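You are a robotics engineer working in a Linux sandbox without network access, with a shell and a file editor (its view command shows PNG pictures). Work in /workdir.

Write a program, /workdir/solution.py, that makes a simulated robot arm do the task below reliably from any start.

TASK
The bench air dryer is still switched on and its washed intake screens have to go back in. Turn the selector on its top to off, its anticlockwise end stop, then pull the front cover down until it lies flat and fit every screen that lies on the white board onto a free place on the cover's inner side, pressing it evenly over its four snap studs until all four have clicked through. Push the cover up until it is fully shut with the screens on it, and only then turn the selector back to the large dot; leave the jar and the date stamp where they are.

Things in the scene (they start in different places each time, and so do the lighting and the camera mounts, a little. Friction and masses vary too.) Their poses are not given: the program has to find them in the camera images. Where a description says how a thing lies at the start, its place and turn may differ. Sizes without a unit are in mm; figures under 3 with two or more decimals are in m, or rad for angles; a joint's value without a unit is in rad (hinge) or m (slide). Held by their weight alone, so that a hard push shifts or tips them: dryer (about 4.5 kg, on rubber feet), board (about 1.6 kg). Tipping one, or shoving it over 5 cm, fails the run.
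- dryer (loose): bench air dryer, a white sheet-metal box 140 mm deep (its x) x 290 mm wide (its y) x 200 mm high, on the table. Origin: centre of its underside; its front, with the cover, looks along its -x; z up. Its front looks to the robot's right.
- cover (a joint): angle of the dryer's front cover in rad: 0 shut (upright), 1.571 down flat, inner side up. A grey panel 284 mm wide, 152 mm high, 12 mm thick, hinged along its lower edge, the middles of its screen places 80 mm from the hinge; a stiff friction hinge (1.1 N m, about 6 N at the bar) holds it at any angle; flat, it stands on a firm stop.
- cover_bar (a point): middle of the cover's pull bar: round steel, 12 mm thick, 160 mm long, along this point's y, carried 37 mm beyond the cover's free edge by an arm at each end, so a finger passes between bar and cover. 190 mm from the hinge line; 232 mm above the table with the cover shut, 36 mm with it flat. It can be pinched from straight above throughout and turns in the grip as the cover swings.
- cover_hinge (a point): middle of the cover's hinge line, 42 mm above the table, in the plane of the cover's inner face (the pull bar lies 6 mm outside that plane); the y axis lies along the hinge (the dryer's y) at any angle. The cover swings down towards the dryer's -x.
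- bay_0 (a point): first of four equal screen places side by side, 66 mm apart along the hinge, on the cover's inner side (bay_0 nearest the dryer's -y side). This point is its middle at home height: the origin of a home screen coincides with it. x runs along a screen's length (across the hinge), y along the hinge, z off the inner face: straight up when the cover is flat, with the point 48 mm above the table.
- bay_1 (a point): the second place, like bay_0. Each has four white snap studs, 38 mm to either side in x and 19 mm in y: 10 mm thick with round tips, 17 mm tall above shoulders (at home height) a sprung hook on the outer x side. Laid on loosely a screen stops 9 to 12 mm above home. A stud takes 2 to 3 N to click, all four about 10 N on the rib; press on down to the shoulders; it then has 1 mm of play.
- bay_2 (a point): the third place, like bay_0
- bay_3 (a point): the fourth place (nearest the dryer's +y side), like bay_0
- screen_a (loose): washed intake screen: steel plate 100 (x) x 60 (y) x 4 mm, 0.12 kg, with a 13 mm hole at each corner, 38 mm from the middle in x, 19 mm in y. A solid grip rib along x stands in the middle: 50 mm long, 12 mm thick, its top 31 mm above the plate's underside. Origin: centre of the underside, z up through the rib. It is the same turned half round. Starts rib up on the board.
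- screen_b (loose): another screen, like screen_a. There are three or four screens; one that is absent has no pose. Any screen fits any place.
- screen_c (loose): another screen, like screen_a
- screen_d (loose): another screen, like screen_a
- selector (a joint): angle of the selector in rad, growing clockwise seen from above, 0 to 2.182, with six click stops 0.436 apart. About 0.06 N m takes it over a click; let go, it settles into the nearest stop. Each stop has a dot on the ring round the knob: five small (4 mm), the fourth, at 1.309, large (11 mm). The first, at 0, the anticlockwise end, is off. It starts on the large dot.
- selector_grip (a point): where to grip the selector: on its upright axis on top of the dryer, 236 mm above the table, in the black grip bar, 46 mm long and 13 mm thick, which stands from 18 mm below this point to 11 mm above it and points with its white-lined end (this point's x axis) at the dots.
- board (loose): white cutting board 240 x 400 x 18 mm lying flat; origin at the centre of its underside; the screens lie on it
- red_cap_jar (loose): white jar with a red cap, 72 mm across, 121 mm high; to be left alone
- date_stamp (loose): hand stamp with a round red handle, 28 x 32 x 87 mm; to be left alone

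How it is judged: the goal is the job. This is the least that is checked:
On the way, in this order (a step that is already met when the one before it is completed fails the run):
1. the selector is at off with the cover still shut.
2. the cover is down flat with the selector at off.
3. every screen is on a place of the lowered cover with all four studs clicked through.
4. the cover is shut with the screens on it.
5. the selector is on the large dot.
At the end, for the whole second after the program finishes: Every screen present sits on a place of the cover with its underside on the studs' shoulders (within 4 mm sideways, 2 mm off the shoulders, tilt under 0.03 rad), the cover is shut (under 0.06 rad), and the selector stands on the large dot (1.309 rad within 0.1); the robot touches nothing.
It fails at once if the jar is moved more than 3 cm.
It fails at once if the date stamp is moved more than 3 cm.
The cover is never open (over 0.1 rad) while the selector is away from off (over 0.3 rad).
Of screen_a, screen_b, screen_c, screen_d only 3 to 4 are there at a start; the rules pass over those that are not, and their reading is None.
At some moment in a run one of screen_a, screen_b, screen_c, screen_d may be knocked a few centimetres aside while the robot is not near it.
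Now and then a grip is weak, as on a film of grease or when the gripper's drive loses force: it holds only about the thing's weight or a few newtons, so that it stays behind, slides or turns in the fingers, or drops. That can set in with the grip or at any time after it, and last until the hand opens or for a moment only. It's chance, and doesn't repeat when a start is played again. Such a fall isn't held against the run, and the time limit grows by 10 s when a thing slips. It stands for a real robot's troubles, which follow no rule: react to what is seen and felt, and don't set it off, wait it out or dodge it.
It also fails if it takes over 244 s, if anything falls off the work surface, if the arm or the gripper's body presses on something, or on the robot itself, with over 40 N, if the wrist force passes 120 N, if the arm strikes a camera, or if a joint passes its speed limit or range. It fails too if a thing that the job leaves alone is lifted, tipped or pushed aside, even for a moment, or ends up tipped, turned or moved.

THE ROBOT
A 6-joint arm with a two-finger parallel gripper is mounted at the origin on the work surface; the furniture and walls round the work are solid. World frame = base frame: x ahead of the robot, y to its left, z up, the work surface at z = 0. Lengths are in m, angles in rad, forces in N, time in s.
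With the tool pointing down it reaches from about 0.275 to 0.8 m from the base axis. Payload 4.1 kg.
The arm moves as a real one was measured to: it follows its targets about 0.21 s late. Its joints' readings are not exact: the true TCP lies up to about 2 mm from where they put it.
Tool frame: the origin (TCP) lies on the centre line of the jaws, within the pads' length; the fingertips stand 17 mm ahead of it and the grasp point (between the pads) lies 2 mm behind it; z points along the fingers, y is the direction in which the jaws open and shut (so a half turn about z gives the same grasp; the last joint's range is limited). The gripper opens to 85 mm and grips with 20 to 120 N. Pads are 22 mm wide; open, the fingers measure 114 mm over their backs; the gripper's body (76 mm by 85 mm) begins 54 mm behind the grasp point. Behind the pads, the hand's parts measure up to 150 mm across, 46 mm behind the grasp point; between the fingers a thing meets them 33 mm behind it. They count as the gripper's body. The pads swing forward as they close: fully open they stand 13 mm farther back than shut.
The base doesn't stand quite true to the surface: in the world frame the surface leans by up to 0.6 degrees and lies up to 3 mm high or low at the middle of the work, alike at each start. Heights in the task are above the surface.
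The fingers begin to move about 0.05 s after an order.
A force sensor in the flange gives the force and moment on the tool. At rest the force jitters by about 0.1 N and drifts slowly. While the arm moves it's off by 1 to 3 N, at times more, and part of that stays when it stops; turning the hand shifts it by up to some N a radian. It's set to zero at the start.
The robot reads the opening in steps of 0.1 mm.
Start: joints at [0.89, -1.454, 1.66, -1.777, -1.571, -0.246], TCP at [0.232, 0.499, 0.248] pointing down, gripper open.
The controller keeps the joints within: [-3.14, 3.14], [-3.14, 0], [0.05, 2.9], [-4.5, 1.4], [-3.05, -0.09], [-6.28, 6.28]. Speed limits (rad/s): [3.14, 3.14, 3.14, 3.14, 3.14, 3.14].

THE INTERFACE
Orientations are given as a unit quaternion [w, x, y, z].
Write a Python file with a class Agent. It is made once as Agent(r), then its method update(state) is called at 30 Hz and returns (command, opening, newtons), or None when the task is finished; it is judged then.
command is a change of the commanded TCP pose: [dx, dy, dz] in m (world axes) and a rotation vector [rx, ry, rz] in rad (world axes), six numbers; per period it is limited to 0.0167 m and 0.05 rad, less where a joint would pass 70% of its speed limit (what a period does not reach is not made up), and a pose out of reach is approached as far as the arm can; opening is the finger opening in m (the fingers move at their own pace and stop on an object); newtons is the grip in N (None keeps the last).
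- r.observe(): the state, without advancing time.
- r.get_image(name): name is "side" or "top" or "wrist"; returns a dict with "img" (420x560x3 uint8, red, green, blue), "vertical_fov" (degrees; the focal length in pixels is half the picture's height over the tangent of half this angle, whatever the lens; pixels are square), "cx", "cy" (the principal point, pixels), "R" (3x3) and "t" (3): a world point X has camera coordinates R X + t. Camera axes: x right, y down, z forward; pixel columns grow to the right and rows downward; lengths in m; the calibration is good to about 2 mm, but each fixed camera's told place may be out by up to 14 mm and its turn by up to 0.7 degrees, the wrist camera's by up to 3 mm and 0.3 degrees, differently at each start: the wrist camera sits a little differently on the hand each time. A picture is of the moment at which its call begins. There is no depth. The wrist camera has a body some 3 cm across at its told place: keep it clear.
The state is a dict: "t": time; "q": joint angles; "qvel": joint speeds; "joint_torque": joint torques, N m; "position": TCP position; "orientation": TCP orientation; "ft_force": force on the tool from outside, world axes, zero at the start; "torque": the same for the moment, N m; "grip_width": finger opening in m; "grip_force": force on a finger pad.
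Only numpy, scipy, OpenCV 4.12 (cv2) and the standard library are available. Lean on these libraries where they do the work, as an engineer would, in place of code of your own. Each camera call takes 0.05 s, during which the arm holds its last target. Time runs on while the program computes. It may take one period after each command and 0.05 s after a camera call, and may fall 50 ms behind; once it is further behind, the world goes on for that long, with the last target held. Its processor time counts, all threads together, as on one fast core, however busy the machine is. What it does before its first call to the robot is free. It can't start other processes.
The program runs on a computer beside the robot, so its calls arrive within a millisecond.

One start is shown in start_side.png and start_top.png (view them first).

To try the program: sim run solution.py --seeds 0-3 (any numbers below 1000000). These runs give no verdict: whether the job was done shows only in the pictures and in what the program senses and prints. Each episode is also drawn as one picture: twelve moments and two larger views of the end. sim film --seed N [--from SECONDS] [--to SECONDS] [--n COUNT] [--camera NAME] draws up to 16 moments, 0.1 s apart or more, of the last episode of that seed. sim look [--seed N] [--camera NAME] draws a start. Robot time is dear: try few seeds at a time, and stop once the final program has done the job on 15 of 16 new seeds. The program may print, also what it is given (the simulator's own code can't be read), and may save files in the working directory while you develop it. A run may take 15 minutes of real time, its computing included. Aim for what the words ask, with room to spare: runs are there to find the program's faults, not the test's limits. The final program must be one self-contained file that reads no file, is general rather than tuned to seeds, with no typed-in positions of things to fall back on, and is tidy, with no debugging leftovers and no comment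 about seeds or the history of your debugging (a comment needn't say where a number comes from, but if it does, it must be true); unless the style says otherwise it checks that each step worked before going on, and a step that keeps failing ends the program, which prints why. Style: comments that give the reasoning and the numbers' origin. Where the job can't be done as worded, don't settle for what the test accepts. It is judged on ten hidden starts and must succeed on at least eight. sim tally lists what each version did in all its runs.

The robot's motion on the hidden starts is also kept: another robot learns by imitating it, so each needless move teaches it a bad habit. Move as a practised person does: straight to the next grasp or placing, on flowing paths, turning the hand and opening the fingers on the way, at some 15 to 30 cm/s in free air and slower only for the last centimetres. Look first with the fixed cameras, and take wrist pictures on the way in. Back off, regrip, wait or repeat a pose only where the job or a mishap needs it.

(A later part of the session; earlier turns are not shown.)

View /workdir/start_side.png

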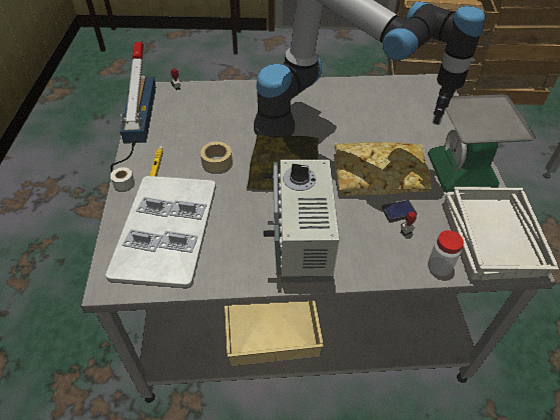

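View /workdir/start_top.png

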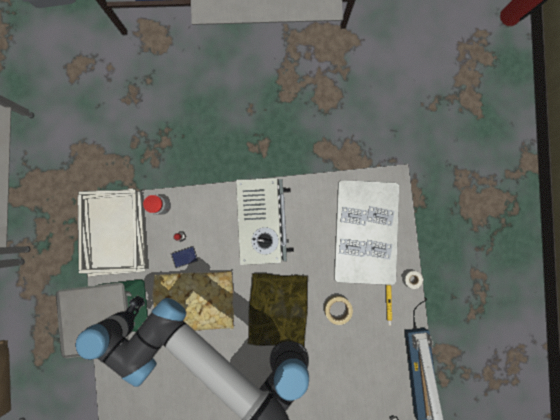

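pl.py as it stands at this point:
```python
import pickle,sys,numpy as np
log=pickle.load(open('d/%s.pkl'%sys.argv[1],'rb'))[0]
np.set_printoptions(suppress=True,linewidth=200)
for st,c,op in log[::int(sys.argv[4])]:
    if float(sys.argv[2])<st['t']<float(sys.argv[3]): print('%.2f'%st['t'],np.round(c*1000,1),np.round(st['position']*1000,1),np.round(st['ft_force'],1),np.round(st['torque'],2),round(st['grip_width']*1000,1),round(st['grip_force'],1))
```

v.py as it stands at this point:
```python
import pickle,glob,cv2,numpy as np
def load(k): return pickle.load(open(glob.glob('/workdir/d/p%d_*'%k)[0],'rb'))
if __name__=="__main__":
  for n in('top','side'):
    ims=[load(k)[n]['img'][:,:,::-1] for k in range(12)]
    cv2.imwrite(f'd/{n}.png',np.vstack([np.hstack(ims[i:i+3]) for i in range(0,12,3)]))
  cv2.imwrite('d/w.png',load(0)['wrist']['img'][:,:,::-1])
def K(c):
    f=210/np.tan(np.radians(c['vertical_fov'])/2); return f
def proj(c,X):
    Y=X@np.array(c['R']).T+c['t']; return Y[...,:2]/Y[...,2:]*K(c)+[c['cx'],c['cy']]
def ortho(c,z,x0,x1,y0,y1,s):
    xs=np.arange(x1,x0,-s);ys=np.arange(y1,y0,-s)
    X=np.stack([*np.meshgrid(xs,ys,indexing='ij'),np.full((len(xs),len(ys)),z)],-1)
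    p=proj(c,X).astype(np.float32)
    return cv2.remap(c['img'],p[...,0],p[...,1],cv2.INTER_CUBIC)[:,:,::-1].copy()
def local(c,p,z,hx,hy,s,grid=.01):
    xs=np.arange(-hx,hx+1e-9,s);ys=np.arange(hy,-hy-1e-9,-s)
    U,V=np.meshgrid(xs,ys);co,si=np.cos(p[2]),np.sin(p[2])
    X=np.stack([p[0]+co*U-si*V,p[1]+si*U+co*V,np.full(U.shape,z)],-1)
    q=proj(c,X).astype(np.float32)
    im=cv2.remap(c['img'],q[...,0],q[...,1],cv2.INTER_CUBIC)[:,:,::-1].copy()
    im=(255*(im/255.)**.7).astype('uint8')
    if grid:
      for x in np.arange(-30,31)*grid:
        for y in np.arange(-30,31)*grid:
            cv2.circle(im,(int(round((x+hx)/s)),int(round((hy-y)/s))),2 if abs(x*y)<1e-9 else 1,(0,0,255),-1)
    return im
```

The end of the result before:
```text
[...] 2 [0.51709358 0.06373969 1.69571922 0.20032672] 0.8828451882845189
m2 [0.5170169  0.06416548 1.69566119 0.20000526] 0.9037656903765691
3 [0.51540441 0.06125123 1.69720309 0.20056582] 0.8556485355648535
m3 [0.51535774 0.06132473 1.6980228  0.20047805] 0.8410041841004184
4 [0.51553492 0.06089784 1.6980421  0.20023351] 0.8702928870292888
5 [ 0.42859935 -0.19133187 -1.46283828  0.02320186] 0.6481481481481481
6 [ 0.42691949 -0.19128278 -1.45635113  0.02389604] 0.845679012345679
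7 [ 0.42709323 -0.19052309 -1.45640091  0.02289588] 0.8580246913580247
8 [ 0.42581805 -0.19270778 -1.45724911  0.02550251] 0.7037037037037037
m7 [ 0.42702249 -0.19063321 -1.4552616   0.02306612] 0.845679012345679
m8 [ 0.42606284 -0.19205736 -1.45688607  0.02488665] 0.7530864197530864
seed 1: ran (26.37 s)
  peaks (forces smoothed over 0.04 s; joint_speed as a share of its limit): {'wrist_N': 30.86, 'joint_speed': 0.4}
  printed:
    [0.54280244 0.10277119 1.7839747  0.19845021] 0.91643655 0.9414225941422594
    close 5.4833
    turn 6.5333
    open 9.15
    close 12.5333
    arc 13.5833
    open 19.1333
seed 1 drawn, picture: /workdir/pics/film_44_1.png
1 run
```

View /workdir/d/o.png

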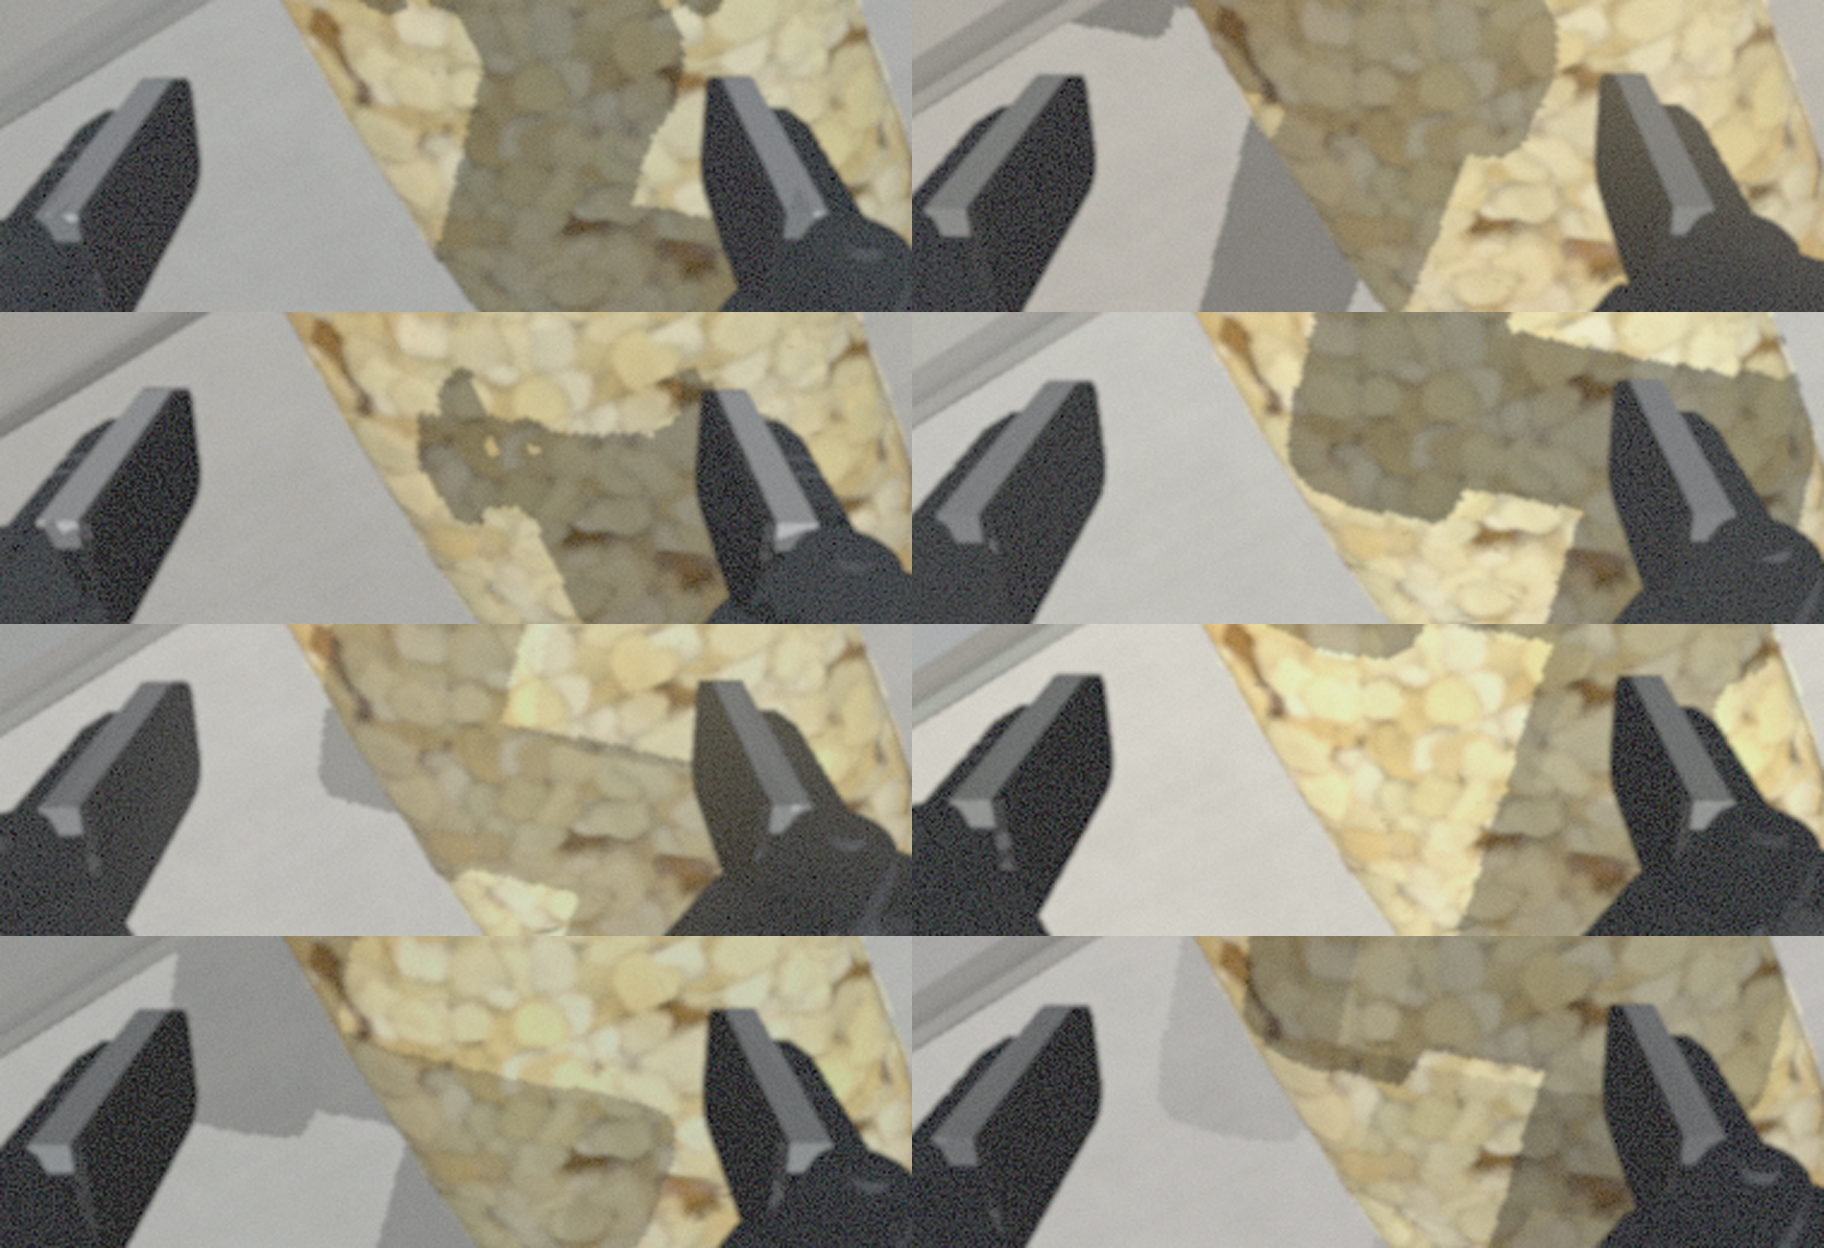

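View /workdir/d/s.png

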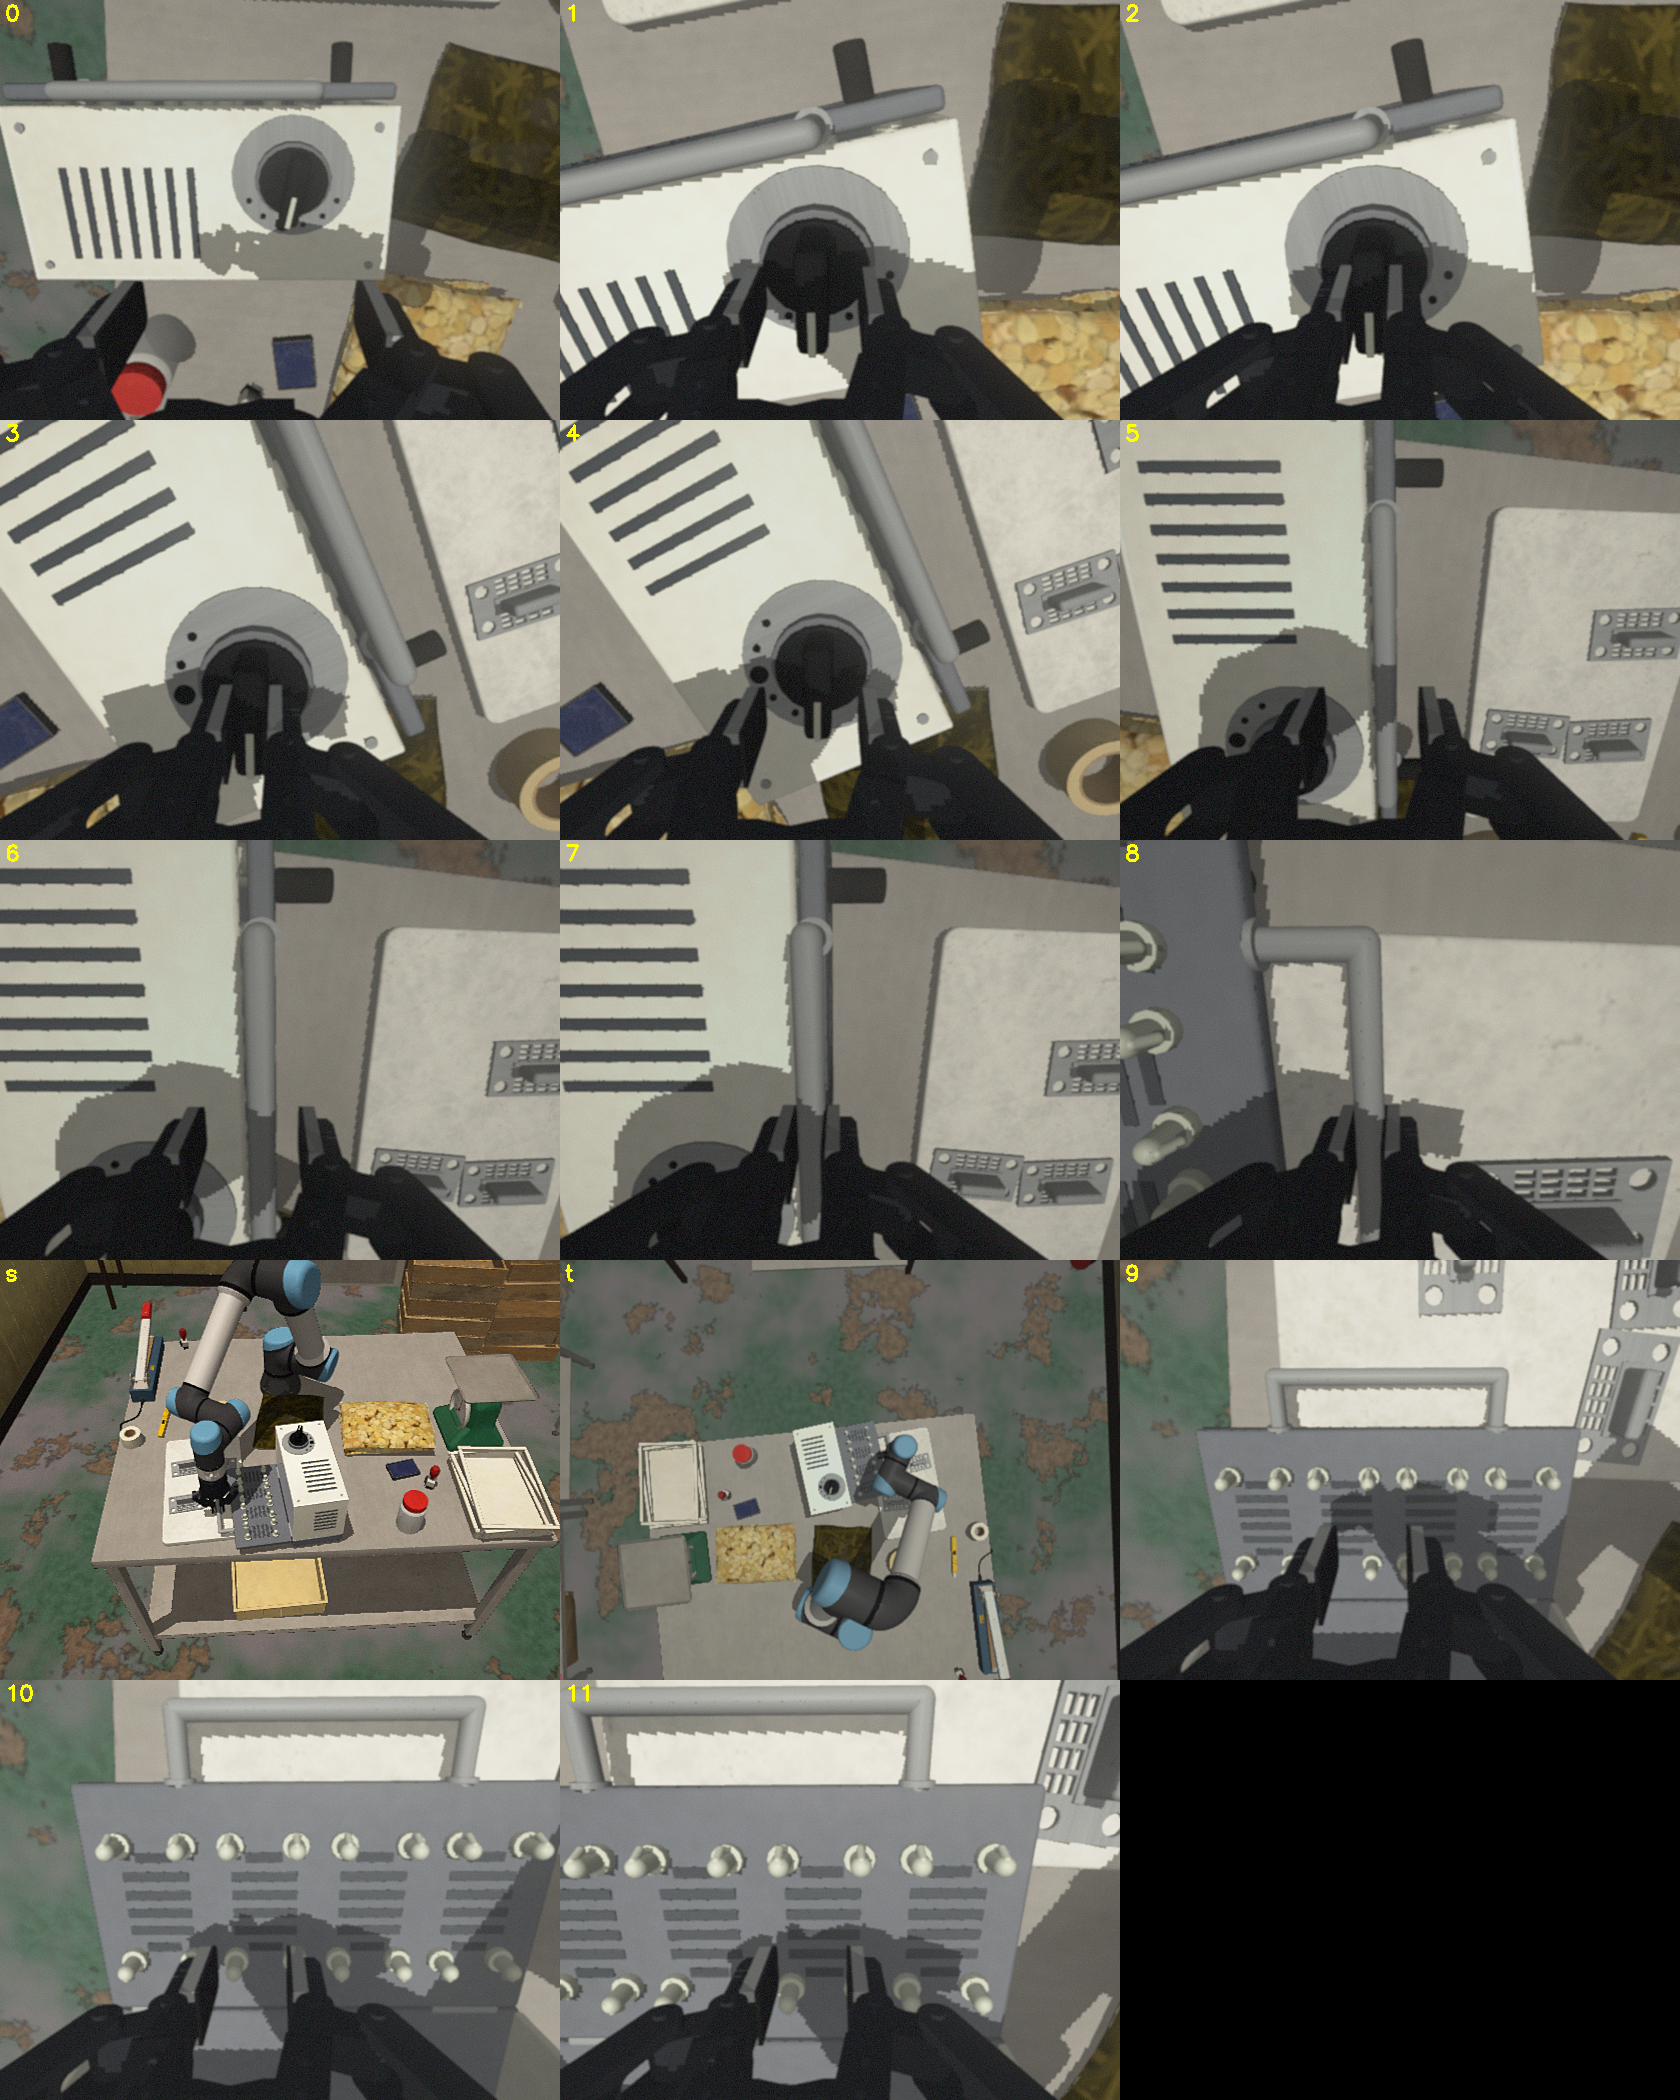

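```bash
cd /workdir; python3 pl.py e2 5.3 9.8 5; python3 pl.py e2 12.4 20.2 4;  python3 -c "
from v import *
log,ims=pickle.load(open('d/e2.pkl','rb'))
D=np.array([0.54280244,0.10277119,1.7839747]);c=D[:2]-.152*np.array([np.cos(D[2]),np.sin(D[2])])
cv2.imwrite('d/o.png',np.hstack([local(ims[k],(*c,D[2]),z,.085,.15,.00025) for k,z in ((9,.042),(10,.042),(10,.048))]))"
```

View /workdir/d/o.png

```text
5.38 [  479.4    71.7   240.  -1575.8] [479.5  71.7 240.4] [-10.6   9.5   0.7] [ 0.04  0.06 -0.22] 40.0 0.0
5.60 [  479.4    71.7   240.  -1575.8] [479.4  71.7 240.1] [-10.7   9.5   0.5] [ 0.05  0.05 -0.22] 38.6 0.0
5.77 [  479.4    71.7   240.  -1575.8] [479.4  71.7 240. ] [-19.2   9.3   7.7] [-0.03  2.56 -0.24] 14.2 5.0
5.93 [  479.4    71.7   240.  -1575.8] [478.9  71.6 240.1] [-21.1   8.5   7.5] [-0.11  3.04 -0.25] 12.5 24.7
6.10 [  479.4    71.7   240.  -1575.8] [478.9  71.7 240.1] [-21.4   8.7   8. ] [-0.12  3.04 -0.24] 12.5 24.7
6.27 [  479.4    71.7   240.  -1575.8] [478.9  71.7 240.1] [-21.5   8.8   7.6] [-0.1   3.05 -0.24] 12.5 24.7
6.43 [  479.4    71.7   240.  -1575.8] [478.9  71.7 240.1] [-21.    9.1   7.9] [-0.13  3.04 -0.23] 12.5 24.7
6.65 [  479.4    71.7   240.  -1549.1] [478.9  71.7 240.1] [-21.4   8.8   7.7] [-0.11  3.05 -0.24] 12.5 24.7
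6.82 [  479.4    71.7   240.  -1434.1] [478.9  71.7 240.1] [-21.5   8.9   7.2] [-0.1   3.17 -0.29] 12.5 24.8
6.98 [  479.4    71.7   240.  -1309.1] [478.8  71.7 240.1] [-23.7   7.8   8.8] [-0.14  3.7  -0.3 ] 12.5 25.0
7.15 [  479.4    71.7   240.  -1184.1] [478.6  71.6 240.1] [-26.8   7.6  10.7] [-0.24  4.45 -0.28] 12.5 25.3
7.32 [  479.4    71.7   240.  -1059.1] [478.5  71.6 240.1] [-29.9   4.7  12.4] [-0.41  5.22 -0.23] 12.5 25.7
7.48 [ 479.4   71.7  240.  -934.1] [478.4  71.6 240.1] [-32.    4.   13.7] [-0.59  5.88 -0.29] 12.5 26.0
7.65 [ 479.4   71.7  240.  -809.1] [478.2  71.5 240.1] [-34.6   1.2  14.9] [-0.87  6.62 -0.25] 12.5 26.3
7.82 [ 479.4   71.7  240.  -684.1] [478.1  71.4 240.1] [-37.5   0.1  17.3] [-1.17  7.26 -0.23] 12.5 26.5
7.98 [ 479.4   71.7  240.  -559.1] [478.2  71.3 240.1] [-33.4  -1.5  15. ] [-1.31  6.38 -0.17] 12.5 26.0
8.15 [ 479.4   71.7  240.  -434.1] [478.1  71.2 240.1] [-34.5  -3.6  15.5] [-1.68  6.9  -0.22] 12.5 26.2
8.32 [ 479.4   71.7  240.  -310.7] [478.2  71.1 240.1] [-31.3  -4.9  12.6] [-1.76  5.93 -0.18] 12.5 25.7
8.48 [ 479.4   71.7  240.  -247.3] [478.2  71.  240.1] [-31.5  -6.4  13.7] [-2.19  6.36 -0.13] 12.5 25.8
8.65 [ 479.4   71.7  240.  -245.8] [478.3  70.9 240.1] [-31.5  -8.   13.4] [-2.49  6.22 -0.13] 12.5 25.7
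8.82 [ 479.4   71.7  240.  -245.8] [478.3  70.9 240.1] [-31.3  -8.5  13.7] [-2.46  6.23 -0.44] 12.5 26.0
8.98 [ 479.4   71.7  240.  -245.8] [478.3  70.9 240.1] [-31.2  -7.8  13.3] [-2.38  6.16 -0.55] 12.5 26.9
9.15 [ 479.4   71.7  240.  -245.8] [478.3  70.9 240.1] [-30.7  -7.9  13.4] [-2.37  6.14 -0.59] 12.5 27.1
9.37 [ 479.4   71.7  240.  -245.8] [479.4  71.6 240.1] [-8.9  0.7  0.4] [ 0.    0.04 -0.07] 28.3 0.0
9.53 [ 479.4   71.7  240.  -245.8] [479.4  71.7 240. ] [-9.3  0.6  0.1] [-0.    0.04 -0.06] 40.0 0.0
9.70 [ 479.4   71.7  240.9 -245.8] [479.5  71.7 240. ] [-9.3  0.8  0.2] [ 0.    0.05 -0.07] 40.0 0.0
12.43 [559.3  26.5 240.  213.2] [559.3  26.5 240.9] [-6.3 -1.5  0.6] [-0.    0.02 -0.03] 40.0 0.0
12.62 [559.3  26.5 240.  213.2] [559.3  26.5 240.2] [-6.1 -0.9  1. ] [-0.    0.02 -0.02] 40.0 0.0
12.75 [559.3  26.5 240.  213.2] [559.3  26.5 240.1] [-6.5 -1.   0.7] [ 0.    0.01 -0.02] 24.2 0.0
12.88 [559.3  26.5 240.  213.2] [559.5  25.9 240.4] [-6.2 -6.7  4.4] [-1.59  0.08 -0.04] 10.9 22.8
13.02 [559.3  26.5 240.  213.2] [559.5  25.8 240.5] [-6.2 -6.6  4.4] [-1.56  0.08 -0.04] 10.9 22.8
13.15 [559.3  26.5 240.  213.2] [559.5  25.9 240.5] [-6.5 -6.6  4.4] [-1.56  0.08 -0.05] 10.9 22.8
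13.28 [559.3  26.5 240.  213.2] [559.5  25.9 240.4] [-6.3 -6.4  4.5] [-1.56  0.08 -0.05] 10.9 22.8
13.42 [559.3  26.5 240.  213.2] [559.5  25.9 240.5] [-6.4 -6.4  4.5] [-1.56  0.08 -0.03] 10.9 22.8
13.55 [559.3  26.5 240.  213.2] [559.5  25.9 240.4] [-6.2 -6.5  4.3] [-1.56  0.08 -0.04] 10.9 22.8
13.73 [559.4  26.2 240.  213.2] [559.5  25.9 240.4] [-6.4 -6.5  4.5] [-1.56  0.09 -0.04] 10.9 22.8
13.87 [559.6  25.  239.9 213.2] [559.5  25.8 240.4] [-6.3 -5.2  4.4] [-1.3   0.16 -0.04] 10.9 22.8
14.00 [560.1  22.6 239.8 213.2] [559.6  25.5 240.4] [-7.8 -0.9  5.2] [-0.08  0.51 -0.03] 10.9 22.8
14.13 [560.9  19.3 239.6 213.2] [559.8  24.6 240.3] [-10.1   4.5   6.1] [ 1.33  1.02 -0.05] 10.9 23.0
14.27 [561.8  15.  239.3 213.2] [560.3  22.1 240.2] [-10.6   4.2   7. ] [ 1.39  1.23 -0.05] 10.9 23.1
14.40 [562.9   9.8 238.7 213.2] [561.   18.6 240. ] [-11.9   4.5   8.2] [ 1.48  1.53 -0.05] 10.9 23.1
14.53 [564.3   3.6 237.8 213.2] [562.   14.1 239.6] [-13.2   4.6   9.1] [ 1.59  1.88 -0.05] 10.9 23.3
14.67 [565.8  -3.3 236.5 213.2] [563.1   8.7 238.9] [-13.4   4.2   9.1] [ 1.55  2.08 -0.07] 10.9 23.2
14.80 [567.4 -11.  234.8 213.2] [564.4   2.4 237.9] [-14.2   3.6   9.1] [ 1.44  2.26 -0.07] 10.9 23.4
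14.93 [569.2 -19.4 232.6 213.2] [565.9  -4.7 236.4] [-15.    3.3   7.2] [ 1.27  2.29 -0.08] 10.9 23.4
15.07 [571.2 -28.3 229.7 213.2] [567.5 -12.6 234.4] [-15.7   2.7   8.5] [ 1.16  2.63 -0.08] 10.9 23.5
15.20 [573.2 -37.7 226.1 213.2] [569.3 -21.1 232. ] [-16.2   1.6   7.4] [ 1.03  2.76 -0.07] 10.9 23.6
15.33 [575.3 -47.3 221.7 213.2] [571.2 -30.2 228.8] [-17.1   1.3   7.4] [ 0.94  2.94 -0.08] 10.9 23.7
15.47 [577.4 -57.2 216.5 213.2] [573.2 -39.6 225. ] [-17.3   0.8   6.9] [ 0.8   2.96 -0.09] 10.9 23.8
15.60 [579.6 -67.1 210.6 213.2] [575.3 -49.3 220.4] [-17.8   0.7   5.5] [ 0.73  2.98 -0.09] 10.9 23.8
15.73 [581.7 -76.8 203.8 213.2] [577.4 -59.2 215.1] [-17.8   2.8   4.7] [ 0.89  3.08 -0.08] 10.9 23.8
15.87 [583.7 -86.3 196.2 213.2] [579.5 -69.  208.9] [-18.5   0.2   5.4] [ 0.67  3.14 -0.1 ] 10.9 23.9
16.00 [585.7 -95.5 187.9 213.2] [581.5 -78.7 201.9] [-17.1  -1.    6. ] [ 0.42  3.02 -0.1 ] 10.9 24.1
16.13 [ 587.6 -104.1  178.9  213.2] [583.6 -88.1 194.1] [-18.8  -0.6   5.2] [ 0.36  3.14 -0.08] 10.9 24.2
16.27 [ 589.3 -112.1  169.4  213.2] [585.5 -97.2 185.7] [-17.5   0.9   5.4] [ 0.51  3.03 -0.05] 10.9 24.2
16.40 [ 590.9 -119.5  159.5  213.2] [ 587.5 -105.7  176.7] [-16.3   0.3   5.3] [ 0.47  2.71 -0.05] 10.9 24.3
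16.53 [ 592.3 -126.1  149.2  213.2] [ 589.1 -113.6  167.1] [-18.   -0.9   5.2] [ 0.25  3.01 -0.07] 10.9 24.5
16.67 [ 593.6 -131.9  138.8  213.2] [ 590.7 -120.8  157.1] [-16.8  -2.    5.6] [ 0.16  2.78 -0.09] 10.9 24.6
16.80 [ 594.7 -136.9  128.3  213.2] [ 592.1 -127.2  146.9] [-16.2  -1.4   5.2] [ 0.12  2.65 -0.07] 10.9 24.8
16.93 [ 595.6 -141.1  118.   213.2] [ 593.3 -132.9  136.5] [-15.4  -1.6   6. ] [ 0.11  2.58 -0.07] 10.9 25.1
17.07 [ 596.3 -144.6  107.9  213.2] [ 594.3 -137.8  126.1] [-15.9  -2.3   4.8] [-0.12  2.44 -0.06] 10.9 25.2
17.20 [ 596.9 -147.3   98.2  213.2] [ 595.2 -141.9  115.9] [-15.8  -2.9   3.8] [-0.39  2.59 -0.06] 10.9 25.3
17.33 [ 597.4 -149.4   89.1  213.2] [ 595.9 -145.4  106. ] [-16.   -4.3   4.2] [-0.51  2.5  -0.05] 10.9 25.6
17.47 [ 597.7 -151.    80.6  213.2] [ 596.5 -148.1   96.5] [-14.4  -4.7   5.4] [-0.74  2.31 -0.04] 10.9 25.8
17.60 [ 598.  -152.1   72.8  213.2] [ 597.  -150.2   87.5] [-15.1  -5.8   5.7] [-1.04  2.36 -0.04] 10.9 25.9
17.73 [ 598.1 -152.7   65.8  213.2] [ 597.3 -151.8   79.3] [-13.8  -6.9   5.7] [-1.4   2.11 -0.03] 10.9 26.1
17.87 [ 598.2 -153.1   59.7  213.2] [ 597.6 -153.    71.7] [-13.4  -7.9   5.6] [-1.56  2.14 -0.04] 10.9 26.2
18.00 [ 598.2 -153.3   54.6  213.2] [ 597.7 -153.8   65. ] [-14.3  -8.9   5.6] [-1.82  2.14 -0.05] 10.9 26.3
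18.13 [ 598.3 -153.4   50.4  213.2] [ 597.8 -154.2   59.2] [-12.8  -9.5   4.4] [-2.1   1.8  -0.04] 10.9 26.3
18.27 [ 598.2 -153.4   47.3  213.2] [ 597.9 -154.5   54.3] [-12.7 -10.7   4.8] [-2.24  1.83 -0.04] 10.9 26.5
18.40 [ 598.2 -153.3   45.2  213.2] [ 597.9 -154.7   50.4] [-12.4 -11.5   4.3] [-2.46  1.78 -0.04] 10.9 26.5
18.53 [ 598.2 -153.3   44.1  213.2] [ 597.9 -154.7   47.5] [-12.9 -11.8   4.9] [-2.59  1.74 -0.04] 10.9 26.6
18.67 [ 598.2 -153.3   44.   213.2] [ 597.9 -154.7   45.6] [-12.4 -12.4   4.3] [-2.6   1.74 -0.03] 10.9 26.6
18.80 [ 598.2 -153.3   44.   213.2] [ 597.9 -154.7   44.7] [-11.5 -12.1   3.9] [-2.57  1.51 -0.03] 10.9 26.6
18.93 [ 598.2 -153.3   44.   213.2] [ 597.9 -154.7   44.4] [-11.8 -12.1   4.5] [-2.56  1.52 -0.04] 10.9 26.6
19.07 [ 598.2 -153.3   44.   213.2] [ 597.9 -154.7   44.3] [-11.6 -12.1   4.3] [-2.55  1.53 -0.04] 10.9 26.6
19.35 [ 598.2 -153.3   44.   213.2] [ 597.9 -154.7   44.3] [-10.   -8.   -0.5] [-1.52  0.92 -0.04] 12.3 2.1
19.48 [ 598.2 -153.3   44.   213.2] [ 598.2 -153.4   44. ] [-5.9 -1.9 -0.1] [ 0.    0.02 -0.04] 29.6 0.0
19.62 [ 598.2 -153.3   44.   213.2] [ 598.2 -153.3   44. ] [-6.1 -1.4  0.1] [-0.01  0.04 -0.04] 30.0 0.0
19.75 [ 598.2 -153.3   44.   213.2] [ 598.2 -153.3   44. ] [-6.1 -1.6  0.1] [ 0.    0.02 -0.04] 30.0 0.0
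19.88 [ 598.2 -153.3   52.9  213.2] [ 598.2 -153.3   44.1] [-5.9 -1.5 -0.2] [-0.01  0.03 -0.03] 30.0 0.0
20.02 [ 598.2 -153.3   76.   213.2] [ 598.1 -153.2   47.8] [-6.4 -1.  -1.2] [-0.01  0.04 -0.03] 30.0 0.0
20.15 [ 598.2 -153.3  103.   213.2] [ 598.2 -153.3   61.5] [-6.8 -1.  -0.7] [ 0.01  0.02 -0.03] 30.0 0.0
```

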